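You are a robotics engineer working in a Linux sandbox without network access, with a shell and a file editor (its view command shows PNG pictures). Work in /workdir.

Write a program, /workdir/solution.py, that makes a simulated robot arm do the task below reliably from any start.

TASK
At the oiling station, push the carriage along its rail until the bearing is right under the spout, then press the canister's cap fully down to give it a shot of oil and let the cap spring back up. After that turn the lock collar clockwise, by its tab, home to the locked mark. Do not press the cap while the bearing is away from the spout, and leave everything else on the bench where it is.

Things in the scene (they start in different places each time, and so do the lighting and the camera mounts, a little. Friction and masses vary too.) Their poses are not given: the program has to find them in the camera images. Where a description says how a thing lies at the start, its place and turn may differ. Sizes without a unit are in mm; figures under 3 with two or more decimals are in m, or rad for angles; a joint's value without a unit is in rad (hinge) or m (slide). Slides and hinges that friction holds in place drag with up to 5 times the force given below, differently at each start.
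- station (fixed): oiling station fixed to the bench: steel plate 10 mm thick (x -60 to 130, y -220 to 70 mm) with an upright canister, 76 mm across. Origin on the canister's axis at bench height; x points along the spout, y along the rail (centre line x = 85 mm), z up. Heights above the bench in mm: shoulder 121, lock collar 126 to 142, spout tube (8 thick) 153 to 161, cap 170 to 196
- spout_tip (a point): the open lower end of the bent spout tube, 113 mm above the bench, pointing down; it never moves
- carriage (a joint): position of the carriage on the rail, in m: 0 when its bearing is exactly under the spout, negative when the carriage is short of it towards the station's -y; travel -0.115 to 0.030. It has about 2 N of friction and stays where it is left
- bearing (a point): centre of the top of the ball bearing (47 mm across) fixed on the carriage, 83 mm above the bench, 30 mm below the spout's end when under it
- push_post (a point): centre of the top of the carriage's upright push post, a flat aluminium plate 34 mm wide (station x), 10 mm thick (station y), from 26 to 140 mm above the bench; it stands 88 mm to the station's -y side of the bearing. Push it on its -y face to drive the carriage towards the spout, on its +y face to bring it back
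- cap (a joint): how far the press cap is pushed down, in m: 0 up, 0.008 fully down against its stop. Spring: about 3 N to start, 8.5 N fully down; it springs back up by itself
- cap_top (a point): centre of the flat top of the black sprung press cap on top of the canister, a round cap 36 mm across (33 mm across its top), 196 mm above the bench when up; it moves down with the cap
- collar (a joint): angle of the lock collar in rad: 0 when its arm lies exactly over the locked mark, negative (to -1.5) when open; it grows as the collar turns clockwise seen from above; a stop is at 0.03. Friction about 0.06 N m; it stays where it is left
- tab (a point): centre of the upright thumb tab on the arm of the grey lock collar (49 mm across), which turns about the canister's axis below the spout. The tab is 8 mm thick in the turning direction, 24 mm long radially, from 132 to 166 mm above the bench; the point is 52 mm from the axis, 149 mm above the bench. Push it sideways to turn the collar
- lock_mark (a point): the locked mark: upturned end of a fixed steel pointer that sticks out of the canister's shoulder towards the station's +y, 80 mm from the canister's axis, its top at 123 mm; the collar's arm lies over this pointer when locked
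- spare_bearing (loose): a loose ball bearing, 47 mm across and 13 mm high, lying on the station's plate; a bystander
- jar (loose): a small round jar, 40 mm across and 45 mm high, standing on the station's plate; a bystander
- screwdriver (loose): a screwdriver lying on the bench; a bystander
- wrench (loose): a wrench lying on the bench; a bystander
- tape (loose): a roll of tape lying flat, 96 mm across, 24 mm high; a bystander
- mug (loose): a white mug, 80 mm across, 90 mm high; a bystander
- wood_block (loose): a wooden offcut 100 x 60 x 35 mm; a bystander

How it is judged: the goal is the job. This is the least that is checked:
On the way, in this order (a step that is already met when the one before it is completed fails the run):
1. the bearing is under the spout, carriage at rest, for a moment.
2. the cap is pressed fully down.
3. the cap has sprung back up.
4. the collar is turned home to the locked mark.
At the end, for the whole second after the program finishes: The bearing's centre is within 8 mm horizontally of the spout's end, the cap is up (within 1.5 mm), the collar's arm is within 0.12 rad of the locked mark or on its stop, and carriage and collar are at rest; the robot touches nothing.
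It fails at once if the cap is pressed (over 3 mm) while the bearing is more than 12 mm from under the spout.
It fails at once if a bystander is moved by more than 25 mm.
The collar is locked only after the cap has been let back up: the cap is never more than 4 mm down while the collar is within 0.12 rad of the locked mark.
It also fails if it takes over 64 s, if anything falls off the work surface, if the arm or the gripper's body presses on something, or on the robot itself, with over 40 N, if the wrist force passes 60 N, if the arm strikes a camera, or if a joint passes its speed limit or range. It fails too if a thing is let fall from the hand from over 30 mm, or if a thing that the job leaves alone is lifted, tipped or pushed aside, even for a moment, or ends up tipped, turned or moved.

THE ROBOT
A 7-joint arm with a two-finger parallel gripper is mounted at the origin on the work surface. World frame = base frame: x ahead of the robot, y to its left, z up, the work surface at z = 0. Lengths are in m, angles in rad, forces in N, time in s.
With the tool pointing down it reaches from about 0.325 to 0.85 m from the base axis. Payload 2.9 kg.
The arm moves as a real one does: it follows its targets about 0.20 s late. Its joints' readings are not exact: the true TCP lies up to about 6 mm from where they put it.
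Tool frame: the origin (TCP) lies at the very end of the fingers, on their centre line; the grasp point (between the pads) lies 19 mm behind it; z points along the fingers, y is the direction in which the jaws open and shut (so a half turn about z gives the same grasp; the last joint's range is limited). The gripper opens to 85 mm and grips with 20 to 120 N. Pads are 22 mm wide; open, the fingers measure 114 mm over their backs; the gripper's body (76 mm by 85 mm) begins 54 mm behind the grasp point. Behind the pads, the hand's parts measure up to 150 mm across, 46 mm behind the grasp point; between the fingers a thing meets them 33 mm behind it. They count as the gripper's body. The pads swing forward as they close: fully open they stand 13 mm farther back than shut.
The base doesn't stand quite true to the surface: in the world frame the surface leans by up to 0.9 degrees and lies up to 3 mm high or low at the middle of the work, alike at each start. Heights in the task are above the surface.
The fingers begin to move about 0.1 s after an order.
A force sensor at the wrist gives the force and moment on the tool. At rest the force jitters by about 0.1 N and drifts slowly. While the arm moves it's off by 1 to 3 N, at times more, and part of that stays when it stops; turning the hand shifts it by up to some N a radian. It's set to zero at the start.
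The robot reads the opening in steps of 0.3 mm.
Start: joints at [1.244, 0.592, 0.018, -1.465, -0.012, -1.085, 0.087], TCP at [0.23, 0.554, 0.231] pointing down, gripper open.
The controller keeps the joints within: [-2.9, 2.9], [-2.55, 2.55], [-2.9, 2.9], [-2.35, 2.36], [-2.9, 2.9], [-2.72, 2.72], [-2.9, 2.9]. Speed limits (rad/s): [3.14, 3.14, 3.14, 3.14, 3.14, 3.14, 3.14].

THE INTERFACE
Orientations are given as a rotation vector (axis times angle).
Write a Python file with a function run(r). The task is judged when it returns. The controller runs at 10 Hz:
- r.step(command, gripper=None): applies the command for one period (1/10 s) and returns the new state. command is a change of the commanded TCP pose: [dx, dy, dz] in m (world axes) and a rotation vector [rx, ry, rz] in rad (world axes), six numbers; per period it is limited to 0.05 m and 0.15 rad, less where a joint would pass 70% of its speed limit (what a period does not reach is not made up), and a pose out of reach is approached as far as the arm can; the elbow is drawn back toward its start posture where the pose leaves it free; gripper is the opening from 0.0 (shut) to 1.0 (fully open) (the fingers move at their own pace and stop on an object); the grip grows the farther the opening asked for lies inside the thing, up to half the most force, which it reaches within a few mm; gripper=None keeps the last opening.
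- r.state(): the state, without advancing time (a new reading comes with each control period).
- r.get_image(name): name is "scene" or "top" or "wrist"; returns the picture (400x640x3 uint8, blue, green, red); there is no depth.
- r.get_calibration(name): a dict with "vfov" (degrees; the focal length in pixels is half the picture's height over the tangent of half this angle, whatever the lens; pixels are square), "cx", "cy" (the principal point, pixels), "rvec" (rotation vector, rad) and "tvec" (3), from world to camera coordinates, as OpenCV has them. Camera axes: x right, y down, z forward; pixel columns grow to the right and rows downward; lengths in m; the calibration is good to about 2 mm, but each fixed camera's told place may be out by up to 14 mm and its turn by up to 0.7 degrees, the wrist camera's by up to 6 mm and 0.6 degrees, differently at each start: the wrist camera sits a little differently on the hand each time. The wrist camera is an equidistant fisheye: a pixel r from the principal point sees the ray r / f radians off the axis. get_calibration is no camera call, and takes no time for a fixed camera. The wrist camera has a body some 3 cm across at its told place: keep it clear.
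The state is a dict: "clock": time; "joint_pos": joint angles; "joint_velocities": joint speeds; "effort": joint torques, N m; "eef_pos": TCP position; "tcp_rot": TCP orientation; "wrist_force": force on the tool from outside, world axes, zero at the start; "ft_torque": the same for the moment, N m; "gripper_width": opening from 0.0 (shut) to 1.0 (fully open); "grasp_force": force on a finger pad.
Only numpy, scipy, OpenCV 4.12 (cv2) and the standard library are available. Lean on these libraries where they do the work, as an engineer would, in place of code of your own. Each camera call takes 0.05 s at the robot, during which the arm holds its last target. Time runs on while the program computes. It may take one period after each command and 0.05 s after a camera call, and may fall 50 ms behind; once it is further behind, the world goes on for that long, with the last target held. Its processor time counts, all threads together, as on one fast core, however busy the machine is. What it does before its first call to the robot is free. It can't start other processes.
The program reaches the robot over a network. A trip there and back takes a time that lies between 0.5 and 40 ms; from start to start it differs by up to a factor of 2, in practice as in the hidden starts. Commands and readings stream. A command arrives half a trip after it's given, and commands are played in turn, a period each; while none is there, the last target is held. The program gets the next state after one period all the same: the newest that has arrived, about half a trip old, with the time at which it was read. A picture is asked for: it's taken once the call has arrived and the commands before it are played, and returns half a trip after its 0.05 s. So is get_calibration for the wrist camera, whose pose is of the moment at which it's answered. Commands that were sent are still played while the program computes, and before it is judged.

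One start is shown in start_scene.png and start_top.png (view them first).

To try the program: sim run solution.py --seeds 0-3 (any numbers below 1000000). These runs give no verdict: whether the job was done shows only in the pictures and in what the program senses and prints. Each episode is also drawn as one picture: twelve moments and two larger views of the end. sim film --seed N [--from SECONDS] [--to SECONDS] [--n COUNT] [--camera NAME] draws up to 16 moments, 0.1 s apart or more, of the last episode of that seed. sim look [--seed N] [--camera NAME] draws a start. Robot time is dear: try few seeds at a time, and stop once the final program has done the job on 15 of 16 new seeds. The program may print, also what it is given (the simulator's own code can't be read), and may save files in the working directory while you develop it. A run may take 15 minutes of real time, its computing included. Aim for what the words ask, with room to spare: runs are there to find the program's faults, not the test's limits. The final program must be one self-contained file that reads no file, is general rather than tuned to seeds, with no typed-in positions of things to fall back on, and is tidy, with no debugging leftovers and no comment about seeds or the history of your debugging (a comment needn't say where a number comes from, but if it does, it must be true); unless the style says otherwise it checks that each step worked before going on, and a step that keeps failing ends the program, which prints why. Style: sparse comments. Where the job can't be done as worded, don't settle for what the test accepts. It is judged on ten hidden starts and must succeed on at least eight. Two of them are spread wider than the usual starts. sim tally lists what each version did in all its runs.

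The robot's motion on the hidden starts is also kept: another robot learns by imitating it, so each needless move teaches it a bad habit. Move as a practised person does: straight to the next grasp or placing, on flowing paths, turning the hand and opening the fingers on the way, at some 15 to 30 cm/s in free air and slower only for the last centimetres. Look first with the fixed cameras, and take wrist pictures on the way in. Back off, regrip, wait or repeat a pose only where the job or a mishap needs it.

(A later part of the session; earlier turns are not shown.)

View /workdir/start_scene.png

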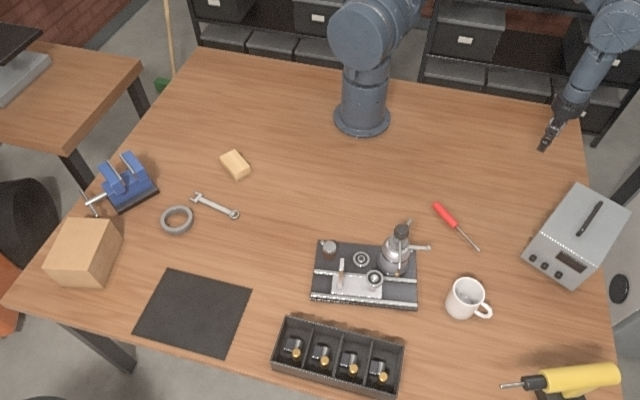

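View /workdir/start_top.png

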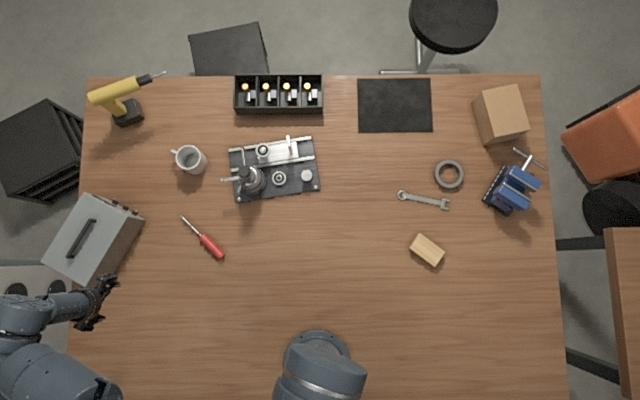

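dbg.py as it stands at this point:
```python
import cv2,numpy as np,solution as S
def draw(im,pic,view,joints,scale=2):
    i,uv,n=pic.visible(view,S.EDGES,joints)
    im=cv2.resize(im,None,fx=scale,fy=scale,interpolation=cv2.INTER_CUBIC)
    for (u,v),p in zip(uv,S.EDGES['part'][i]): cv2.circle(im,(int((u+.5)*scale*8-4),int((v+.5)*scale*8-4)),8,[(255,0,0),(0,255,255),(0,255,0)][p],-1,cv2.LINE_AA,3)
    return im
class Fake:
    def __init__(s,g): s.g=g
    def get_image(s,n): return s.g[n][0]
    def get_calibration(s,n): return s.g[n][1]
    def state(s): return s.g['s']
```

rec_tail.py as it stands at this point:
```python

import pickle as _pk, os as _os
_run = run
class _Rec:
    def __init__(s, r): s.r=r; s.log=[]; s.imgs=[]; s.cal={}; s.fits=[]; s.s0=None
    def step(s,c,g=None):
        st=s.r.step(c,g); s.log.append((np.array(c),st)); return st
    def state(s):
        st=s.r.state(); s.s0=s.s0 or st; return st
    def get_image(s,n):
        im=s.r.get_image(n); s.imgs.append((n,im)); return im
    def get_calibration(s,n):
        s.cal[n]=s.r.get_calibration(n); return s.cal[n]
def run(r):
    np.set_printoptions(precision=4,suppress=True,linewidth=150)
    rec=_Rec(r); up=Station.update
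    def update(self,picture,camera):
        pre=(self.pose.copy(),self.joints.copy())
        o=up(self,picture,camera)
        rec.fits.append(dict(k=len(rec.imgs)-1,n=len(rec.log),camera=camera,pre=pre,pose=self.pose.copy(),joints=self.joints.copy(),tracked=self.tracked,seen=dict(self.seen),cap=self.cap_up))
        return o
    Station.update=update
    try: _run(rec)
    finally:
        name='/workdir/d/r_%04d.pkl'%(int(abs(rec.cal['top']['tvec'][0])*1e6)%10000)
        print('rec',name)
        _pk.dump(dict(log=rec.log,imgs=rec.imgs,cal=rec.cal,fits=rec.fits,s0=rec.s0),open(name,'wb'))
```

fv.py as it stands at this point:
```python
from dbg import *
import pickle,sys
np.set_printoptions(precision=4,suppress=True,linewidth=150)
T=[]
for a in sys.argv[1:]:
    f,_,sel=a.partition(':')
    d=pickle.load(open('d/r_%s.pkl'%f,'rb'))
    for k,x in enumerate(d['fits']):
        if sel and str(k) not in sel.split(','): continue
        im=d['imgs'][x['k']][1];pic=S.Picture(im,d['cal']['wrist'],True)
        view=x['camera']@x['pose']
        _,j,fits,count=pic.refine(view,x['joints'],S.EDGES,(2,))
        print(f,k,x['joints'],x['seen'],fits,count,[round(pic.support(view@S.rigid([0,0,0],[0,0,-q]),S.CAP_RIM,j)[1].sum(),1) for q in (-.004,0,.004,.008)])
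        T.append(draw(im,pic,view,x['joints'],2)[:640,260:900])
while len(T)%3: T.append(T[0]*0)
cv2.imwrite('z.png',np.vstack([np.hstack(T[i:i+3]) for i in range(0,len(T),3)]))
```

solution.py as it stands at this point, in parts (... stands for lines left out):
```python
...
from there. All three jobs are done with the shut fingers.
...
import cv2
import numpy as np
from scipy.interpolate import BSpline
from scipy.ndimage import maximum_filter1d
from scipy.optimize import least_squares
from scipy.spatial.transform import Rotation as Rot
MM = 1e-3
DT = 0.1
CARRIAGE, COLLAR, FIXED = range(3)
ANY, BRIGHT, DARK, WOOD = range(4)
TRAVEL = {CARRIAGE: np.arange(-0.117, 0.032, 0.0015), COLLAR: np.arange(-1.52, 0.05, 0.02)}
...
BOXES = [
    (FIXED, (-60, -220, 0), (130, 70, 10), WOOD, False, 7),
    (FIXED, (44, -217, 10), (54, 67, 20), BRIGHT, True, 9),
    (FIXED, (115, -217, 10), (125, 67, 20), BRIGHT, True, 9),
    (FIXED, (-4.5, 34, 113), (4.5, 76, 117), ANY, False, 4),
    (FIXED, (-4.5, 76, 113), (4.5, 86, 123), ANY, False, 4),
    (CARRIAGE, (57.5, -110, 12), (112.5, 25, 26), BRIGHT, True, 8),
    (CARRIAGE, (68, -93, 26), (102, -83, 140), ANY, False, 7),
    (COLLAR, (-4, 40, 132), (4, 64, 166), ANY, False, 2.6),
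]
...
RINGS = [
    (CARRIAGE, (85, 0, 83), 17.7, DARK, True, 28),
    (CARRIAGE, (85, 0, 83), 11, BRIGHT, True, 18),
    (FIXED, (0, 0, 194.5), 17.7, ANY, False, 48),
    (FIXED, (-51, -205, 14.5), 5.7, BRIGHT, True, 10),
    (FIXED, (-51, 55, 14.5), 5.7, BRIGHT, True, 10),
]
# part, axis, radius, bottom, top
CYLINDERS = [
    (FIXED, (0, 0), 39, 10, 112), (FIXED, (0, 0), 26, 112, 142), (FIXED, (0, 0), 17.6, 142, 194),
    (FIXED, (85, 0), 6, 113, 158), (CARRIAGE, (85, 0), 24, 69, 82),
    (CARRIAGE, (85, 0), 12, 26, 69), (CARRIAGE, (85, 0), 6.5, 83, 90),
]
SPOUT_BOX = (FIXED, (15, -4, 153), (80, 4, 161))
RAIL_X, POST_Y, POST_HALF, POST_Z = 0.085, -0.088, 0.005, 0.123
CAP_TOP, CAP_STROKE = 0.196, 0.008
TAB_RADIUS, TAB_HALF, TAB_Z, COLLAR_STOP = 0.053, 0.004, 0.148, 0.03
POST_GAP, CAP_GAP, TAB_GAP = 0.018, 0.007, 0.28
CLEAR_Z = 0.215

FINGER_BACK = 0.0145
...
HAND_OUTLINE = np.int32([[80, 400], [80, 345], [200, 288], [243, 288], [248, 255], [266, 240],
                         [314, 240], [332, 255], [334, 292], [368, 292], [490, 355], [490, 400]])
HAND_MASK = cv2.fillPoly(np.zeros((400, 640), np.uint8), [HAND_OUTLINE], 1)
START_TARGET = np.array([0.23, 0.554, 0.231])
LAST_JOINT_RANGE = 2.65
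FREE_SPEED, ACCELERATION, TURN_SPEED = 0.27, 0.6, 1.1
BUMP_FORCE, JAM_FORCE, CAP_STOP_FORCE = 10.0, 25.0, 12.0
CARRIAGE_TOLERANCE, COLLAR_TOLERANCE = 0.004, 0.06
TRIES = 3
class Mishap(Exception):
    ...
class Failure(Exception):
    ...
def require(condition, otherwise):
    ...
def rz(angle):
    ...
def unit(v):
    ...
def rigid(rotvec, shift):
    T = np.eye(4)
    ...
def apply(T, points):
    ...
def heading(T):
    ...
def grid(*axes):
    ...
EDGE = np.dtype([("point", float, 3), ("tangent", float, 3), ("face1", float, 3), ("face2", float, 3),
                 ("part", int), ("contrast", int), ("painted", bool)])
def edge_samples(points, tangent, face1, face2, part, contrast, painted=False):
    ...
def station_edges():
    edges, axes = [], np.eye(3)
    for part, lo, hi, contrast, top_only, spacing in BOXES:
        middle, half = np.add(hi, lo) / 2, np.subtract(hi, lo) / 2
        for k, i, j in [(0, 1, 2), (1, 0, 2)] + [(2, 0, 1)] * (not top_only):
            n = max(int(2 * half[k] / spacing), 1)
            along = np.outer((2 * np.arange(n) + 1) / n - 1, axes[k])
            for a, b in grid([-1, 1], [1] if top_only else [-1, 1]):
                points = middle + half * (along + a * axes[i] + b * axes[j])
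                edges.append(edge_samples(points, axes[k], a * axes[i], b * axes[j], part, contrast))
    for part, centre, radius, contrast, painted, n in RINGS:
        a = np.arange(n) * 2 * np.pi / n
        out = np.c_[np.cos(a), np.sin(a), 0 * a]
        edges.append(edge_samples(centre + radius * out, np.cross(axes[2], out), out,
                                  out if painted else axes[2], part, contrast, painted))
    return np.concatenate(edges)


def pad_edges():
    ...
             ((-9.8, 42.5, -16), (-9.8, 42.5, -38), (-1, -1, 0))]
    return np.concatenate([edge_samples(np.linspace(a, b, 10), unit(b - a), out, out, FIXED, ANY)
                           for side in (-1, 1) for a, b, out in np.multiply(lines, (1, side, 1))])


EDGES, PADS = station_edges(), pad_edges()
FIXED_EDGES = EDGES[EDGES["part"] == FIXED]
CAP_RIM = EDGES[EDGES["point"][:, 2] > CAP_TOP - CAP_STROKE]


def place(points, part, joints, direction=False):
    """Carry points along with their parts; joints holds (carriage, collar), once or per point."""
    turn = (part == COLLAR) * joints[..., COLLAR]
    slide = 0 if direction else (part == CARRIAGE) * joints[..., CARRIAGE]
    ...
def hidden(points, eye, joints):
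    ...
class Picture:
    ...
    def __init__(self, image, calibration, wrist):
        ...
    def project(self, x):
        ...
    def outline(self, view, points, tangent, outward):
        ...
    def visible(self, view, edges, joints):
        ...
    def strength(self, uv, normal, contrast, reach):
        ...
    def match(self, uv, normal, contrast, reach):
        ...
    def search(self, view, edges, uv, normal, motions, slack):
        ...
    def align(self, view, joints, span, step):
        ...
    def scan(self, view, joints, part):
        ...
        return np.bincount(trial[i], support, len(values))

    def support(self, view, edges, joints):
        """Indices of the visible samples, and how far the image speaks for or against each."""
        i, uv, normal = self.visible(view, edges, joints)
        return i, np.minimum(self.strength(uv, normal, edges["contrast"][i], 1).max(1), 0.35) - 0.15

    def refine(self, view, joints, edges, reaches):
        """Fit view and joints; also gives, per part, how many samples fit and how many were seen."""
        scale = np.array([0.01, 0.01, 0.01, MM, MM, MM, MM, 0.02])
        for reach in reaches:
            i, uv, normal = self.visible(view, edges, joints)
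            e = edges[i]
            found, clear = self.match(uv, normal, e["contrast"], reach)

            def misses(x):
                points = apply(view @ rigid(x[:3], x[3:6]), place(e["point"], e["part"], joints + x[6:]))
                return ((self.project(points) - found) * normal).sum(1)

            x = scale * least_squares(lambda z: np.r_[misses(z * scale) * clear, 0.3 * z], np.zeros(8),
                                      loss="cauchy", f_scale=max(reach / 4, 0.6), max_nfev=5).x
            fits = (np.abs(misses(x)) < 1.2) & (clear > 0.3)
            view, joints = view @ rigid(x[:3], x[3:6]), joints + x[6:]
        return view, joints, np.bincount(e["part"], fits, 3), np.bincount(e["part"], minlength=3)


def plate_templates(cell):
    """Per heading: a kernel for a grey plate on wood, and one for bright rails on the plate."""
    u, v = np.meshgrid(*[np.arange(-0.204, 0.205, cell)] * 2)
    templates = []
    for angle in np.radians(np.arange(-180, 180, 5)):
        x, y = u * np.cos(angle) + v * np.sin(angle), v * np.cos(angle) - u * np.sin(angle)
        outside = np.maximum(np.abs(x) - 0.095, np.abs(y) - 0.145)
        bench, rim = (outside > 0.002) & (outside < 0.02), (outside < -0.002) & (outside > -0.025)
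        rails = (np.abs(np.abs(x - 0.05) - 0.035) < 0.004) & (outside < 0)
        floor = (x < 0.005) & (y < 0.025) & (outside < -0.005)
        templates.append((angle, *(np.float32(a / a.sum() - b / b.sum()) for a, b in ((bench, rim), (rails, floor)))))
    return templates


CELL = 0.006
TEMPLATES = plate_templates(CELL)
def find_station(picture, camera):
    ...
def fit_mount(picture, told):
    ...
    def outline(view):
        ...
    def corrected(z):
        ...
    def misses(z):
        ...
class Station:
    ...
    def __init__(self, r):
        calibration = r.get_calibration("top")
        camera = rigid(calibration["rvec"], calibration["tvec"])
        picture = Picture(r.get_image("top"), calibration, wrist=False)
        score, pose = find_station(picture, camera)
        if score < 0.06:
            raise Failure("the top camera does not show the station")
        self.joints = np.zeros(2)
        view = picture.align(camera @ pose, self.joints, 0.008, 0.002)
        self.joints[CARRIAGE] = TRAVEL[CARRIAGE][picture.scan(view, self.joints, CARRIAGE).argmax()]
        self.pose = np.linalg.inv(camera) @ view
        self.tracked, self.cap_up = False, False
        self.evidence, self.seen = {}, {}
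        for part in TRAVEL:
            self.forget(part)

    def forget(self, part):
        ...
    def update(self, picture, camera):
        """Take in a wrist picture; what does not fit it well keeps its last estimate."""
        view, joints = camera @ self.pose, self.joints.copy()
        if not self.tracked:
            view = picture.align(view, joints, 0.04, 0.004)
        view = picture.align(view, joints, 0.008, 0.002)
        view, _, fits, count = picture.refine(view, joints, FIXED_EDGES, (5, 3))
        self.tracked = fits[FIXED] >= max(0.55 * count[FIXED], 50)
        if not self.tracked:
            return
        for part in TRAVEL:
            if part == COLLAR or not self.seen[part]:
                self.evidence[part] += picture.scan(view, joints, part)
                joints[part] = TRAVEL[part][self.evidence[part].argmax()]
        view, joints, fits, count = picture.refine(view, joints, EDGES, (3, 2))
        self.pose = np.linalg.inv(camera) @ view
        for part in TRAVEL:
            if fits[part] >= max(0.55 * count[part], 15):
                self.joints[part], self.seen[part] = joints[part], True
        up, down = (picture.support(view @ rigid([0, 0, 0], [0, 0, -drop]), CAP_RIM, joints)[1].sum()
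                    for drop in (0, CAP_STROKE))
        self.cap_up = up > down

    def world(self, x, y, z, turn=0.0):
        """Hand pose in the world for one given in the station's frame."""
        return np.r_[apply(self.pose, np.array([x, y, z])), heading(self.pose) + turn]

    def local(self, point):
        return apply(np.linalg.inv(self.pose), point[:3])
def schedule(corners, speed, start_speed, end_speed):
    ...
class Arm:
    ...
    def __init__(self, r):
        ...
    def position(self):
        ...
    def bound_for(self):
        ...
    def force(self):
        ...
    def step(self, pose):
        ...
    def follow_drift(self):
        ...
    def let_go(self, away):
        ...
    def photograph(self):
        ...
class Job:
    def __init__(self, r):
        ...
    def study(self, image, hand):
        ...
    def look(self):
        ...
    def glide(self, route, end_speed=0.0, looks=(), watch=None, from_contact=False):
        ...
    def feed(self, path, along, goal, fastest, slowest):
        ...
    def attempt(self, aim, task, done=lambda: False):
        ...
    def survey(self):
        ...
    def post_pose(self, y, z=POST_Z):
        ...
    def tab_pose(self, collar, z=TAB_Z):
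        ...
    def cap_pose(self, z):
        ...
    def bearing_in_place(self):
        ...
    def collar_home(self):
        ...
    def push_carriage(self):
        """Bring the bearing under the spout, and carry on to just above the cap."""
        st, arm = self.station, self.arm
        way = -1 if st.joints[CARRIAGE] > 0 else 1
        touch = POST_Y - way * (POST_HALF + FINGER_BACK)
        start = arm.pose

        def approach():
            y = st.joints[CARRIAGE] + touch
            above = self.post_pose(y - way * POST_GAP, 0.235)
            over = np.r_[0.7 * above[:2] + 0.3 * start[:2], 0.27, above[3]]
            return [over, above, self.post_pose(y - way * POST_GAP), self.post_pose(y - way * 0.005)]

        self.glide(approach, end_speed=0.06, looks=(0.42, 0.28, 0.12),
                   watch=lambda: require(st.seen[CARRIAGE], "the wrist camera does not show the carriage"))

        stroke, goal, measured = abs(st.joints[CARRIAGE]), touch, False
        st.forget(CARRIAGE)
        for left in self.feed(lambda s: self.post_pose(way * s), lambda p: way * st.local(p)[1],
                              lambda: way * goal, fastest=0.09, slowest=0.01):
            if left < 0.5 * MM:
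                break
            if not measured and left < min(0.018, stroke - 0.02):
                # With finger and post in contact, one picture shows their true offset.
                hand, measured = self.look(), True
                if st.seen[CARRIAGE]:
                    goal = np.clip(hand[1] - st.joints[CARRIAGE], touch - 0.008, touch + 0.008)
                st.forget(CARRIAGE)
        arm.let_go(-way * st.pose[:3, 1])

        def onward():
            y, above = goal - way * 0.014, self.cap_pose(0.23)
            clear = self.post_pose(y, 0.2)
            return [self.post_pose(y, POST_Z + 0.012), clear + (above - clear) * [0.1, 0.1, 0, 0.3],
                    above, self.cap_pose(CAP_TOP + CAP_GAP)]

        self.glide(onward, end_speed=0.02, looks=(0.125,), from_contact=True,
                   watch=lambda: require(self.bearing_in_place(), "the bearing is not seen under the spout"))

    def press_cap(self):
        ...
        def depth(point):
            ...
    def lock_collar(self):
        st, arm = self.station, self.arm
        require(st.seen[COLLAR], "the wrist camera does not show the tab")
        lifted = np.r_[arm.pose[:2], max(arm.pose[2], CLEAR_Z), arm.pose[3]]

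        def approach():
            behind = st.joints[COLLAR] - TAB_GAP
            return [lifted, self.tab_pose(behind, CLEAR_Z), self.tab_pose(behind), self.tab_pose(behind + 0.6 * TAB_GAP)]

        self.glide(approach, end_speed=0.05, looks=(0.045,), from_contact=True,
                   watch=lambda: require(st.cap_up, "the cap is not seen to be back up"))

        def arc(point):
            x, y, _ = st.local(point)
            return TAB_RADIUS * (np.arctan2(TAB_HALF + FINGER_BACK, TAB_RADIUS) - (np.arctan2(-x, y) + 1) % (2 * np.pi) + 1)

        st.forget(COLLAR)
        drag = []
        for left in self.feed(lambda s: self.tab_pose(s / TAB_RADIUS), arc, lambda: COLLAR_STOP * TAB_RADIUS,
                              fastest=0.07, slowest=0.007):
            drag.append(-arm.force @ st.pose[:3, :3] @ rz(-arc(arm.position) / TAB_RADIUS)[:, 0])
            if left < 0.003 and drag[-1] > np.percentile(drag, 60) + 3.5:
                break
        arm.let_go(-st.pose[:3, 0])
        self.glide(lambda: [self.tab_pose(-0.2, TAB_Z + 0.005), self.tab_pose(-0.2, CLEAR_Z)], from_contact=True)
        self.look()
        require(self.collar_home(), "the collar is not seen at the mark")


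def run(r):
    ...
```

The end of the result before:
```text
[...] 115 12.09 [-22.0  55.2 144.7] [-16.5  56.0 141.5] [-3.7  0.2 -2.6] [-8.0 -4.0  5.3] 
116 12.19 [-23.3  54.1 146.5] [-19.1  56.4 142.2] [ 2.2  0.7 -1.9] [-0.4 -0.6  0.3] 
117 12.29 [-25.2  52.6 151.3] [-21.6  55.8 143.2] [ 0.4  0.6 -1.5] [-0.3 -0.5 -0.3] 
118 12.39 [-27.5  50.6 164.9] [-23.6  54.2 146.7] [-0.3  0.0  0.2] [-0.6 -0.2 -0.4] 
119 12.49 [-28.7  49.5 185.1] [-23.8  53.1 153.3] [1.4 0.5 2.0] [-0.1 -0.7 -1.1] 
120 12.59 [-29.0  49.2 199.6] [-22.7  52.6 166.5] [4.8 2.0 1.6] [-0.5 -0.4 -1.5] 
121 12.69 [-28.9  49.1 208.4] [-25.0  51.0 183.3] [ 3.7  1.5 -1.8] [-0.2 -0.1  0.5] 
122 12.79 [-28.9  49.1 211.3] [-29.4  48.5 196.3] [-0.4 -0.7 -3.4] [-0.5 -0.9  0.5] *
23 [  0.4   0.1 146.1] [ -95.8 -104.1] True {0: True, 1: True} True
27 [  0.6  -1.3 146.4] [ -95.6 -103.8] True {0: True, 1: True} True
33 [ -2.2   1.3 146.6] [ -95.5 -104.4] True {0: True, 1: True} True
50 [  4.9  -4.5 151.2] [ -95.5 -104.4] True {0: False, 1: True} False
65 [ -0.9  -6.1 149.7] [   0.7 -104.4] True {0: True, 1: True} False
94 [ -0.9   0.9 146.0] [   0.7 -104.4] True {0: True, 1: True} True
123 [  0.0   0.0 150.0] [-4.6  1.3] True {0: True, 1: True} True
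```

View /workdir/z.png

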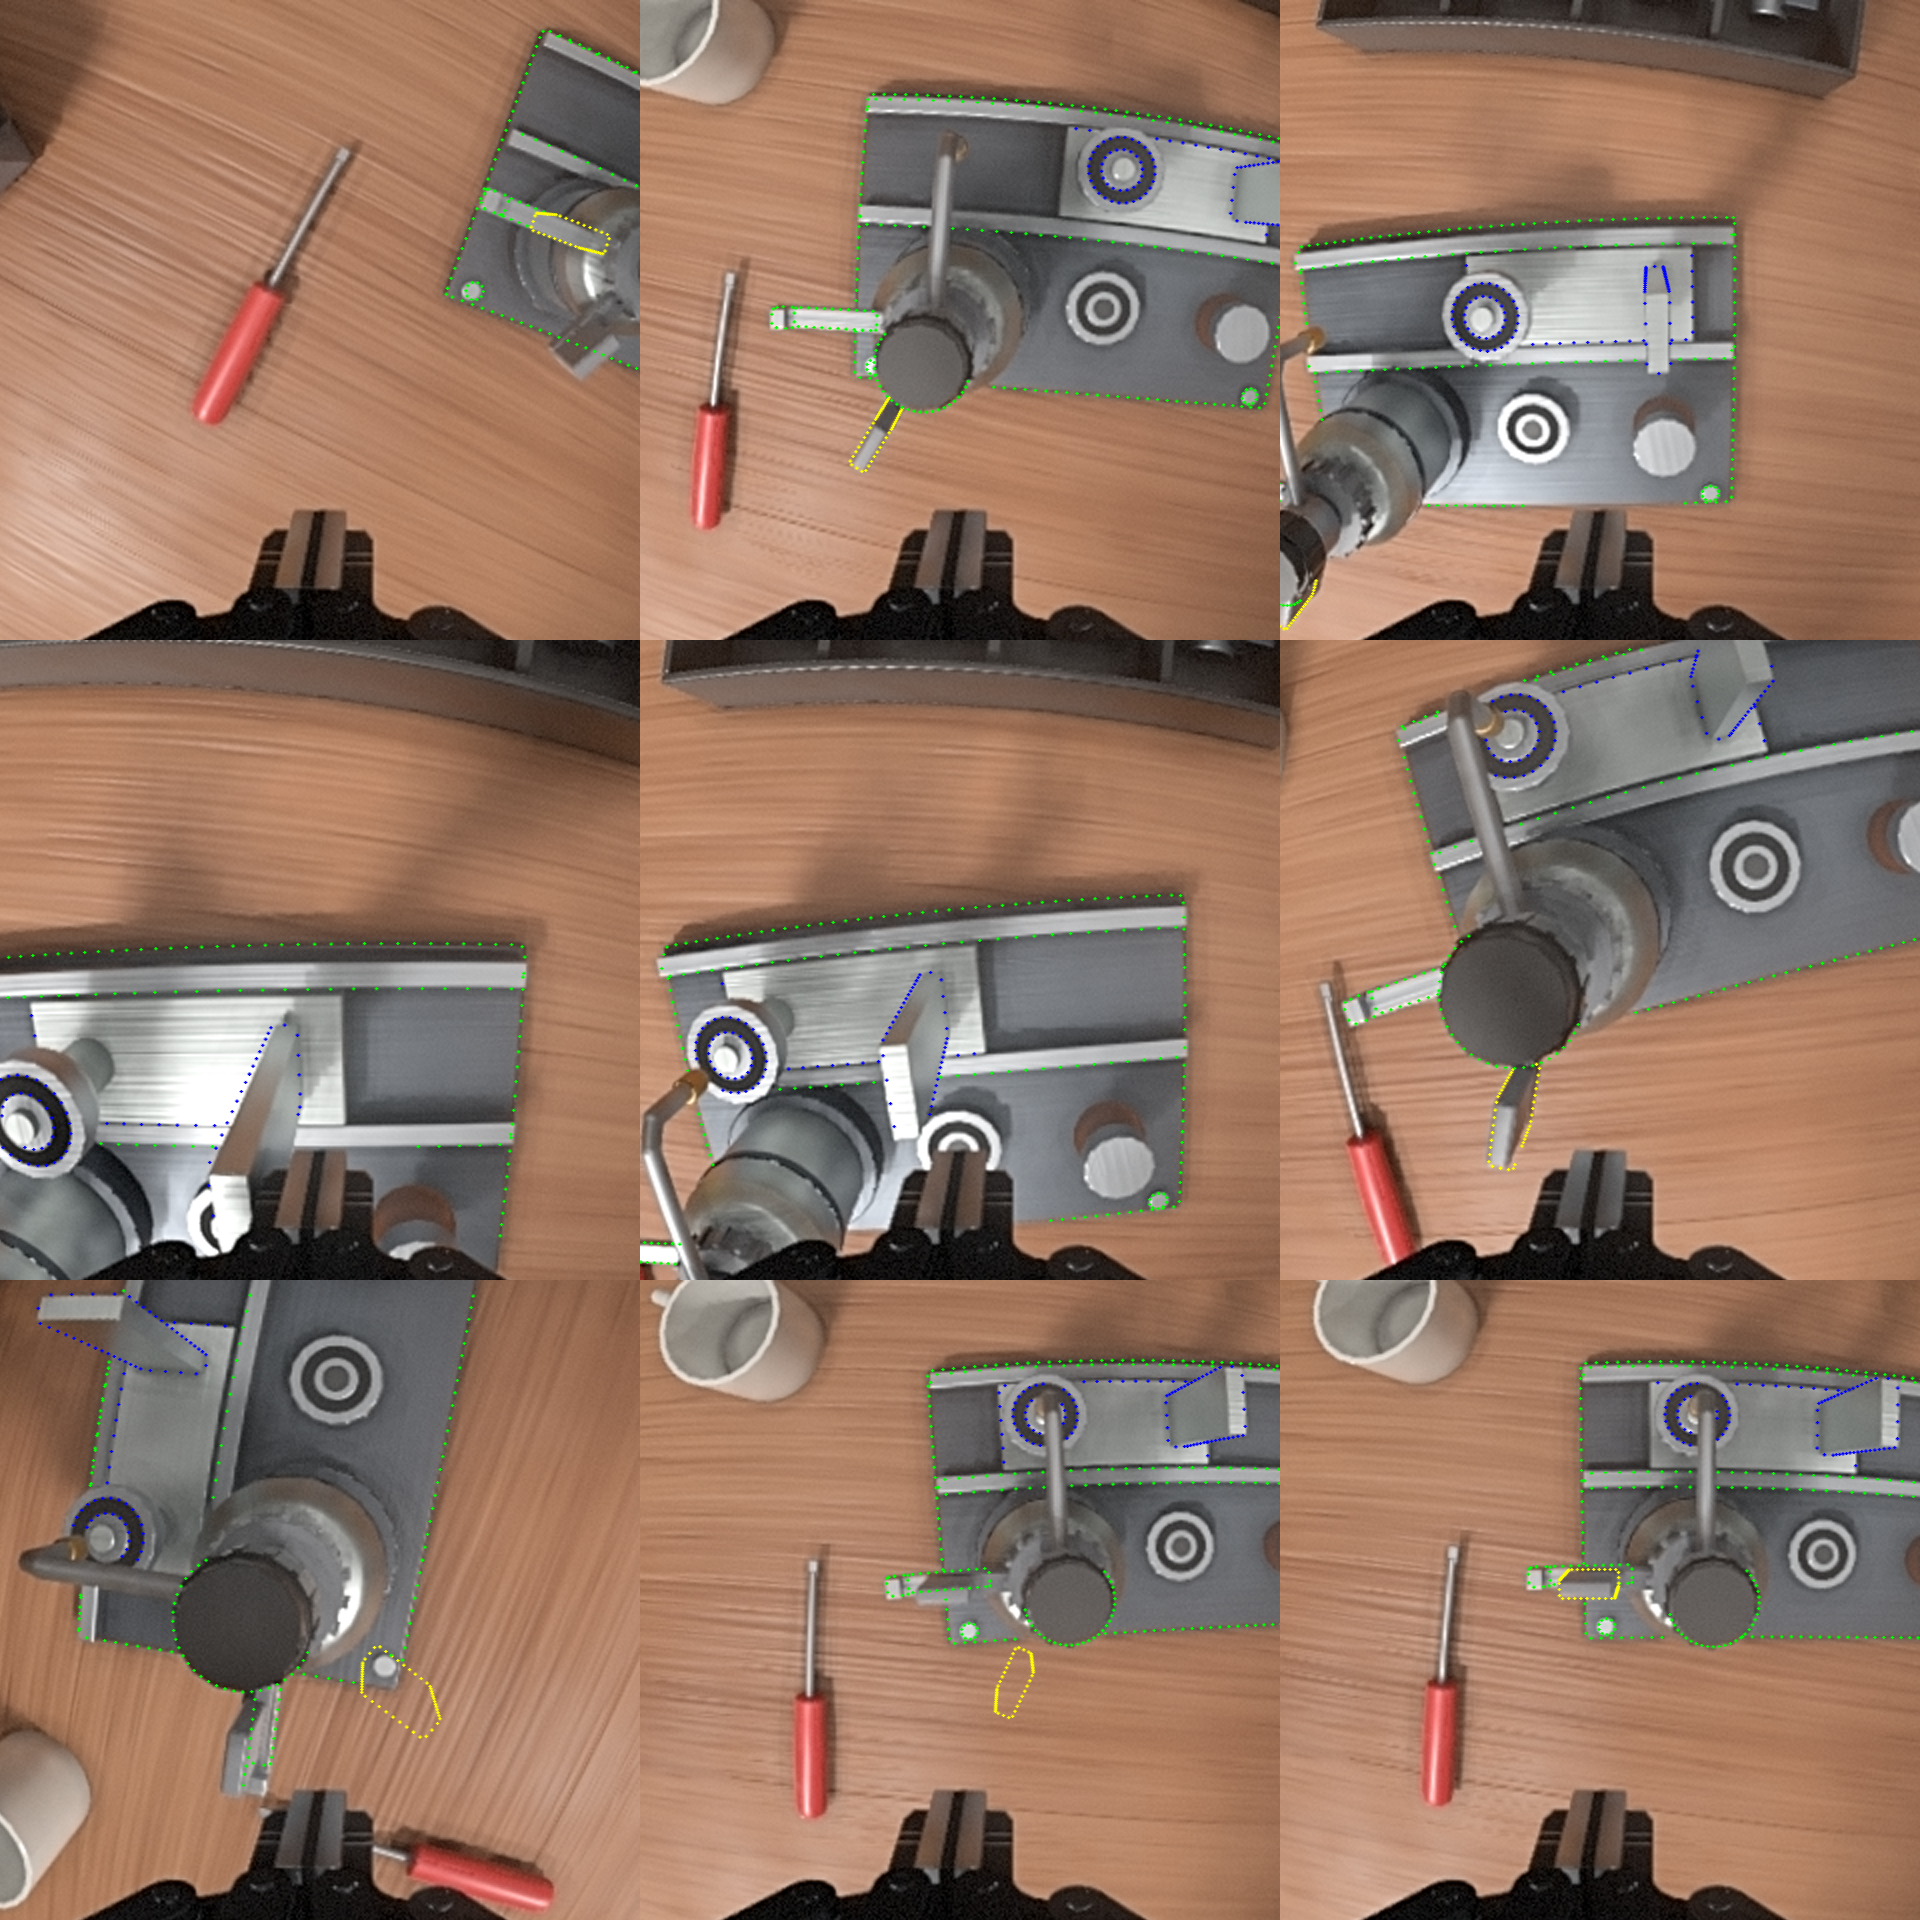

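```bash
cd /workdir; python3 - <<'E'
s=open('solution.py').read()
def rep(a,b):
    global s
    assert s.count(a)==1,(s.count(a),a)
    s=s.replace(a,b)
def between(a,b,new):
    global s
    i=s.index(a);j=s.index(b,i);s=s[:i]+new+s[j:]
rep('''# part, axis, radius, bottom, top
CYLINDERS''','''# start, end, radius, samples: the spout and the side of the cap
TUBES = [((22, 0, 157), (74, 0, 157), 4, 14), ((0, 0, 173), (0, 0, 191), 17.7, 6)]
# Solids that only hide things: part, axis, radius, bottom, top
CYLINDERS''')
rep('''    (FIXED, (85, 0), 6, 113, 158),''','''    (FIXED, (85, 0), 5.5, 113, 158),''')
rep("(FIXED, (0, 0), 17.6, 142, 194)","(FIXED, (0, 0), 17.2, 142, 194)")
rep("SPOUT_BOX = (FIXED, (15, -4, 153), (80, 4, 161))","SPOUT_BOX = (FIXED, (15, -2.7, 154.3), (82, 2.7, 159.7))")
rep('''    return np.concatenate(edges)
''','''    for start, end, radius, n in TUBES:
        axis = unit(np.subtract(end, start))
        for a in np.arange(24) * np.pi / 12:
            face1, out, face2 = Rot.from_rotvec(np.outer(a + np.array([-1, 0, 1]) * np.pi / 24, axis)).apply(axes[1])
            edges.append(edge_samples(np.linspace(start, end, n) + radius * out, axis, face1, face2, FIXED, ANY))
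    return np.concatenate(edges)
''')
rep("CAP_RIM = EDGES[EDGES[\"point\"][:, 2] > CAP_TOP - CAP_STROKE]","CAP_RIM = EDGES[EDGES[\"point\"][:, 2] > CAP_TOP - 2 * MM]")
between('    def refine(','\n\ndef plate_templates','''    def refine(self, view, joints, edges, reaches, tilt):
        """Fit view and joints, trusting the view's tilt to `tilt` rad.

        Also gives, per part, how many samples fit and how many were in sight.
        """
        def moved(x):
            return view @ rigid(x[:3], x[3:6]), joints + x[6:]

        def misses(x):
            new_view, new_joints = moved(x)
            return ((self.project(apply(new_view, place(e["point"], e["part"], new_joints))) - found) * normal).sum(1)

        x, prior = np.zeros(8), 3 / np.array([tilt, tilt, 0.02, 0.01, 0.01, 0.01, 0.01, 0.2])
        for reach in reaches:
            i, uv, normal = self.visible(moved(x)[0], edges, moved(x)[1])
            e = edges[i]
            found, clear = self.match(uv, normal, e["contrast"], reach)
            miss = misses(x)
            rates = np.stack([(misses(x + d) - miss) / 1e-5 for d in 1e-5 * np.eye(8)], 1)
            change = np.zeros(8)
            for width in np.array([0.8, 0.5, 0.35, 0.35]) * reach:
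                w = clear / np.hypot(1, (miss + rates @ change) / width)
                change = np.linalg.lstsq(np.r_[rates * w[:, None], np.diag(prior)], -np.r_[miss * w, prior * x])[0]
            x = x + change
        fits = (np.abs(misses(x)) < 1.2) & (clear > 0.3)
        return *moved(x), np.bincount(e["part"], fits, 3), np.bincount(e["part"], minlength=3)
''')
between('        self.tracked, self.cap_up = False, False','    def world(','''        self.tracked, self.cap_up, self.tilt = False, False, 0.015
        self.seen = [False, False]
        # The collar starts open, and until it is turned the pointer must not pass for its tab.
        self.collar_evidence = np.where(TRAVEL[COLLAR] < -0.2, 0.0, -np.inf)

    def expect(self, part, value):
        """A joint has been moved, to about this value, and must be seen anew."""
        self.joints[part], self.seen[part] = value, False
        if part == COLLAR:
            self.collar_evidence[:] = 0

    def update(self, picture, camera):
        """Take in a wrist picture; what does not fit it well keeps its last estimate."""
        view, joints = camera @ self.pose, self.joints.copy()
        if not self.tracked:
            view = picture.align(view, joints, 0.04, 0.004)
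        view = picture.align(view, joints, 0.008, 0.002)
        view, _, fits, count = picture.refine(view, joints, FIXED_EDGES, (6, 4, 2), self.tilt)
        self.tracked = fits[FIXED] >= max(0.55 * count[FIXED], 50)
        if not self.tracked:
            return
        if not self.seen[CARRIAGE]:
            joints[CARRIAGE] = TRAVEL[CARRIAGE][picture.scan(view, joints, CARRIAGE).argmax()]
        self.collar_evidence += picture.scan(view, joints, COLLAR)
        joints[COLLAR] = TRAVEL[COLLAR][self.collar_evidence.argmax()]
        view, joints, fits, count = picture.refine(view, joints, EDGES, (5, 3, 2), self.tilt)
        self.pose, self.tilt = np.linalg.inv(camera) @ view, max(self.tilt / 2, 0.004)
        for part in (CARRIAGE, COLLAR):
            if fits[part] >= max(0.55 * count[part], 15):
                self.joints[part], self.seen[part] = joints[part], True
        up, down = (picture.support(view @ rigid([0, 0, 0], [0, 0, -drop]), CAP_RIM, joints)[1].sum()
                    for drop in (0, CAP_STROKE))
        self.cap_up = up > down

''')
rep('''        for part in TRAVEL:
            st.forget(part)
        self.look()''','''        st.seen = [False, False]
        self.look()''')
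rep('''touch, False
        st.forget(CARRIAGE)
''','''touch, False
        st.seen[CARRIAGE] = False
''')
rep('''                hand, measured = self.look(), True
''','''                st.expect(CARRIAGE, st.local(arm.position)[1] - touch)
                hand, measured = self.look(), True
''')
rep('''                st.forget(CARRIAGE)
''','''        st.expect(CARRIAGE, 0.0)
''')
rep("st.forget(COLLAR)","st.expect(COLLAR, COLLAR_STOP)")
open('solution.py','w').write(s)
s=open('rec_tail.py').read()
s=s.replace("seen=dict(self.seen)","seen=list(self.seen)").replace("self.joints.copy())\n        o=","self.joints.copy(),list(self.seen))\n        o=")
open('rec_tail.py','w').write(s)
E
cat > rp.py <<'E'
from dbg import *
import pickle,sys,time
from scipy.spatial.transform import Rotation as Rot
np.set_printoptions(precision=1,suppress=True,linewidth=170,floatmode='fixed')
T=[];stat={}
for a in sys.argv[1:]:
    f,_,sel=a.partition(':')
    d=pickle.load(open('d/r_%s.pkl'%f,'rb'))
    st=S.Station(Fake(dict(top=([i for n,i in d['imgs'] if n=='top'][0],d['cal']['top']))))
    rows=[]
    ref=S.Picture.refine;last=[]
    def spy(*a): o=ref(*a);last.append(o);return o
    S.Picture.refine=spy
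    for k,x in enumerate(d['fits']):
        im=d['imgs'][x['k']][1];t=time.time();pic=S.Picture(im,d['cal']['wrist'],True)
        if len(x['pre'])>2:
            for p in (0,1):
                if k>2 and not x['pre'][2][p] and d['fits'][k-1]['seen'][p]: st.expect(p,x['pre'][1][p])
        else:
            if k==3: st.expect(0,-.03)
            if k==4: st.expect(0,0)
            if k==6: st.expect(1,.03)
            if k>6: st.seen=[False,False]
        st.update(pic,x['camera']);t=time.time()-t
        view=x['camera']@st.pose
        ev=st.collar_evidence;b=ev.argmax();o=np.where(abs(np.arange(len(ev))-b)>8,ev,-99).max()
        rows.append((k,st.pose.copy(),st.joints*[1e3,100],''.join('FT'[int(v)] for v in [st.tracked,*st.seen,st.cap_up]),(last[-1][2]/np.maximum(last[-1][3],1)*100).astype(int),last[-1][3],np.array([ev[b],o]),round(t,3)))
        if sel=='all' or str(k) in sel.split(','): T.append(draw(im,pic,view,st.joints,2)[:640,160:800+160])
        i,uv,n=pic.visible(view,S.EDGES,st.joints);m,w=pic.match(uv,n,S.EDGES['contrast'][i],3)
        dist=np.linalg.norm(S.apply(view,S.place(S.EDGES['point'][i],S.EDGES['part'][i],st.joints)),axis=1)
        for ii,r,ww in zip(i,((m-uv)*n).sum(1)*dist/.31,w):
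            if ww>.5: stat.setdefault(ii,[]).append(r)
    S.Picture.refine=ref
    I=np.linalg.inv(rows[2][1])
    for k,P,*r in rows: print(f,k,(S.apply(I@P,np.array([0,0,.15]))-[0,0,.15])*1e3,Rot.from_matrix(P[:3,:3]).as_euler('ZYX')*1e3,*r)
pickle.dump(stat,open('stat.pkl','wb'))
if T:
    while len(T)%2: T.append(T[0]*0)
    cv2.imwrite('z.png',np.vstack([np.hstack(T[i:i+2]) for i in range(0,len(T),2)]))
E
cat > stt.py <<'E'
import pickle,numpy as np,solution as S
st=pickle.load(open('stat.pkl','rb'));E=S.EDGES;G={}
for i,r in st.items():
    e=E[i];p=e['point']*1e3;k=np.abs(e['tangent']).argmax()
    straight=np.abs(e['face1']).max()>.9999 and np.abs(e['face2']).max()>.9999 and not e['painted']
    key=(int(e['part']),)+(tuple('-' if j==k else float(p[j].round(1)) for j in range(3))+(str((e['face1']+e['face2']).astype(int)),) if straight else ('round',int(p[2]//8*8),int(e['contrast'])))
    G.setdefault(str(key),[]).extend(r)
for k in sorted(G):
    if len(G[k])>40: print(k,len(G[k]),np.percentile(G[k],[25,50,75]).round(2))
E
OMP_NUM_THREADS=1 python3 rp.py 3020:3,6,7 5234:3,5 5964:6; python3 stt.py
```

View /workdir/z.png

```text
3020 0 [ 1.4 -0.3 -0.6] [163.7 -13.3   0.3] [ -82.0 -106.7] TTTT [81 74 81] [ 95  50 281] [1.1 0.2] 0.073
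3020 1 [ 1.7 -1.3 -1.1] [166.4  -4.1   6.5] [ -83.4 -105.6] TTTT [95 82 82] [117  47 298] [4.3 0.4] 0.051
3020 2 [0.0 0.0 0.0] [172.8  -4.5   6.7] [ -83.1 -103.5] TTTT [78 75 79] [106  28 266] [6.8 0.9] 0.05
3020 3 [-1.8  1.8 -0.5] [164.9  -3.5   8.5] [ -33.2 -103.5] TTTF [66  0 81] [ 75   0 174] [6.8 0.9] 0.057
3020 4 [-0.9  2.3  1.2] [168.5  -3.9   9.6] [  -1.6 -103.5] TTTF [92  0 78] [ 93   0 214] [6.8 0.9] 0.057
3020 5 [ 0.8  1.1 -0.4] [169.4  -2.7  11.0] [  -1.6 -108.1] TTTT [79 72 82] [ 77  43 228] [9.3 0.7] 0.043
3020 6 [0.6 0.5 2.8] [172.5  -9.3  10.2] [-1.4  2.8] TTTT [79 55 84] [ 88  43 177] [1.9 0.8] 0.047
3020 7 [ 0.6  1.4 -2.1] [168.3  -5.6   9.7] [-1.6  2.8] TTFT [77 50 85] [ 98  50 334] [ 2.7 -1.0] 0.072
3020 8 [ 0.8  1.2 -2.0] [168.9  -3.4   9.2] [-1.6  2.4] TTTT [85 82 88] [ 88  50 332] [ 3.4 -2.8] 0.064
5234 0 [ 2.8 -5.8 -2.4] [ 31.6 -11.9  11.1] [-68.3 -85.0] TTTT [87 56 81] [ 94  50 291] [2.2 0.5] 0.069
5234 1 [ 2.3 -3.6 -2.1] [33.9 -5.3  9.8] [-68.1 -85.4] TTTT [90 64 74] [118  50 304] [ 5.1 -0.4] 0.048
5234 2 [-0.0  0.0  0.0] [41.1 -6.2  7.8] [-67.3 -85.4] TTTT [81 84 78] [106  13 267] [ 5.6 -0.5] 0.05
5234 3 [-2.3  0.5 -1.2] [32.8 -5.1  9.3] [-30.0 -85.4] TFTF [52  0 63] [ 76   0 173] [ 5.6 -0.5] 0.054
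5234 4 [-1.3  1.0 -0.4] [29.1 -4.6 11.3] [ -0.8 -85.4] TTTF [70  0 68] [ 85   0 182] [ 5.6 -0.5] 0.06
5234 5 [ 0.8 -0.1  0.4] [38.8 -3.0 10.8] [ -4.3 -88.5] TTTT [89 75 87] [ 79  32 224] [7.5 0.2] 0.047
5234 6 [ 1.3 -0.0  0.8] [34.6 -7.9 11.3] [-4.3  0.9] TTTT [85 86 90] [ 89  37 177] [3.2 0.5] 0.046
5964 0 [ 2.0 -0.5 -1.4] [-239.7   -4.5   14.3] [ -95.6 -103.9] TTTT [84 76 78] [ 96  50 264] [ 2.2 -0.0] 0.061
5964 1 [ 2.1 -1.7 -1.6] [-243.0   -2.2   14.0] [ -95.6 -103.7] TTTT [84 86 88] [101  50 307] [5.5 0.9] 0.045
5964 2 [ 0.0  0.0 -0.0] [-236.7   -3.2   12.4] [ -95.1 -104.7] TTTT [89 70 81] [106  31 264] [8.3 1.4] 0.048
5964 3 [-2.2  0.1 -0.9] [-243.1   -2.4   12.7] [ -30.0 -104.7] TFTF [53  0 67] [ 78   0 167] [8.3 1.4] 0.054
5964 4 [-1.7 -0.8 -1.1] [-238.4   -2.4   16.0] [  -2.8 -104.7] TTTF [73  0 68] [ 91   0 201] [8.3 1.4] 0.054
5964 5 [ 0.9  0.3 -1.4] [-239.7   -1.0   15.8] [  -5.6 -104.7] TTTT [79 50 90] [ 82  46 230] [10.9  1.4] 0.05
5964 6 [ 1.7 -0.3  2.3] [-240.1   -9.9   15.0] [-5.1  1.2] TTTT [85 69 90] [ 82  43 179] [2.3 1.0] 0.048
(0, '-', -110.0, 26.0, '[ 0 -1  1]') 51 [-0.06  0.2   0.4 ]
(0, '-', -83.0, 26.0, '[ 0  1 -1]') 41 [-2.15 -0.    1.17]
(0, '-', -93.0, 140.0, '[ 0 -1  1]') 50 [-0.24  0.57  0.75]
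(0, 'round', 80, 1) 356 [-0.24  0.04  0.29]
(0, 'round', 80, 2) 568 [-0.06  0.11  0.37]
(0, 102.0, -83.0, '-', '[1 1 0]') 204 [-0.96 -0.65 -0.12]
(0, 112.5, '-', 26.0, '[1 0 1]') 126 [-0.62 -0.29 -0.07]
(0, 57.5, '-', 26.0, '[-1  0  1]') 108 [-0.21  0.07  0.32]
(0, 68.0, -93.0, '-', '[-1 -1  0]') 211 [-1.26 -0.26  0.12]
(1, -4.0, '-', 132.0, '[-1  0 -1]') 72 [-0.1   0.05  1.73]
(1, -4.0, '-', 166.0, '[-1  0  1]') 61 [-0.14  0.06  0.33]
(1, -4.0, 64.0, '-', '[-1  1  0]') 123 [-0.91 -0.34  0.2 ]
(1, 4.0, '-', 132.0, '[ 1  0 -1]') 62 [0.37 0.97 1.31]
(1, 4.0, '-', 166.0, '[1 0 1]') 80 [-0.49 -0.03  0.4 ]
(1, 4.0, 40.0, '-', '[ 1 -1  0]') 95 [-0.77 -0.58 -0.3 ]
(1, 4.0, 64.0, '-', '[1 1 0]') 52 [-1.47 -0.88 -0.54]
(2, '-', -220.0, 10.0, '[ 0 -1  1]') 426 [-0.72 -0.17  0.29]
(2, '-', 70.0, 0.0, '[ 0  1 -1]') 77 [-0.61 -0.34 -0.06]
(2, '-', 70.0, 10.0, '[0 1 1]') 344 [-0.92 -0.19  0.41]
(2, 'round', 152, 0) 465 [-1.   -0.36  0.08]
(2, 'round', 176, 0) 104 [-0.07  0.45  0.83]
(2, 'round', 184, 0) 67 [-0.    0.45  1.  ]
(2, 'round', 192, 0) 423 [-0.56 -0.19  0.18]
(2, 'round', 8, 1) 268 [-0.31  0.13  0.72]
(2, -4.5, '-', 113.0, '[-1  0 -1]') 50 [0.09 0.34 0.52]
(2, -4.5, '-', 117.0, '[-1  0  1]') 107 [0.26 0.78 1.  ]
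(2, -60.0, '-', 10.0, '[-1  0  1]') 524 [-0.44 -0.01  0.27]
(2, 115.0, '-', 20.0, '[-1  0  1]') 279 [-1.02 -0.55 -0.23]
(2, 125.0, '-', 20.0, '[1 0 1]') 284 [-0.01  0.2   0.45]
(2, 130.0, '-', 0.0, '[ 1  0 -1]') 328 [-1.44 -1.13 -0.78]
(2, 130.0, '-', 10.0, '[1 0 1]') 420 [-1.46 -1.1  -0.3 ]
(2, 4.5, '-', 113.0, '[ 1  0 -1]') 165 [-1.08 -0.56 -0.03]
(2, 44.0, '-', 20.0, '[-1  0  1]') 318 [-0.67 -0.38 -0.12]
(2, 54.0, '-', 20.0, '[1 0 1]') 294 [-0.14  0.3   0.7 ]
```

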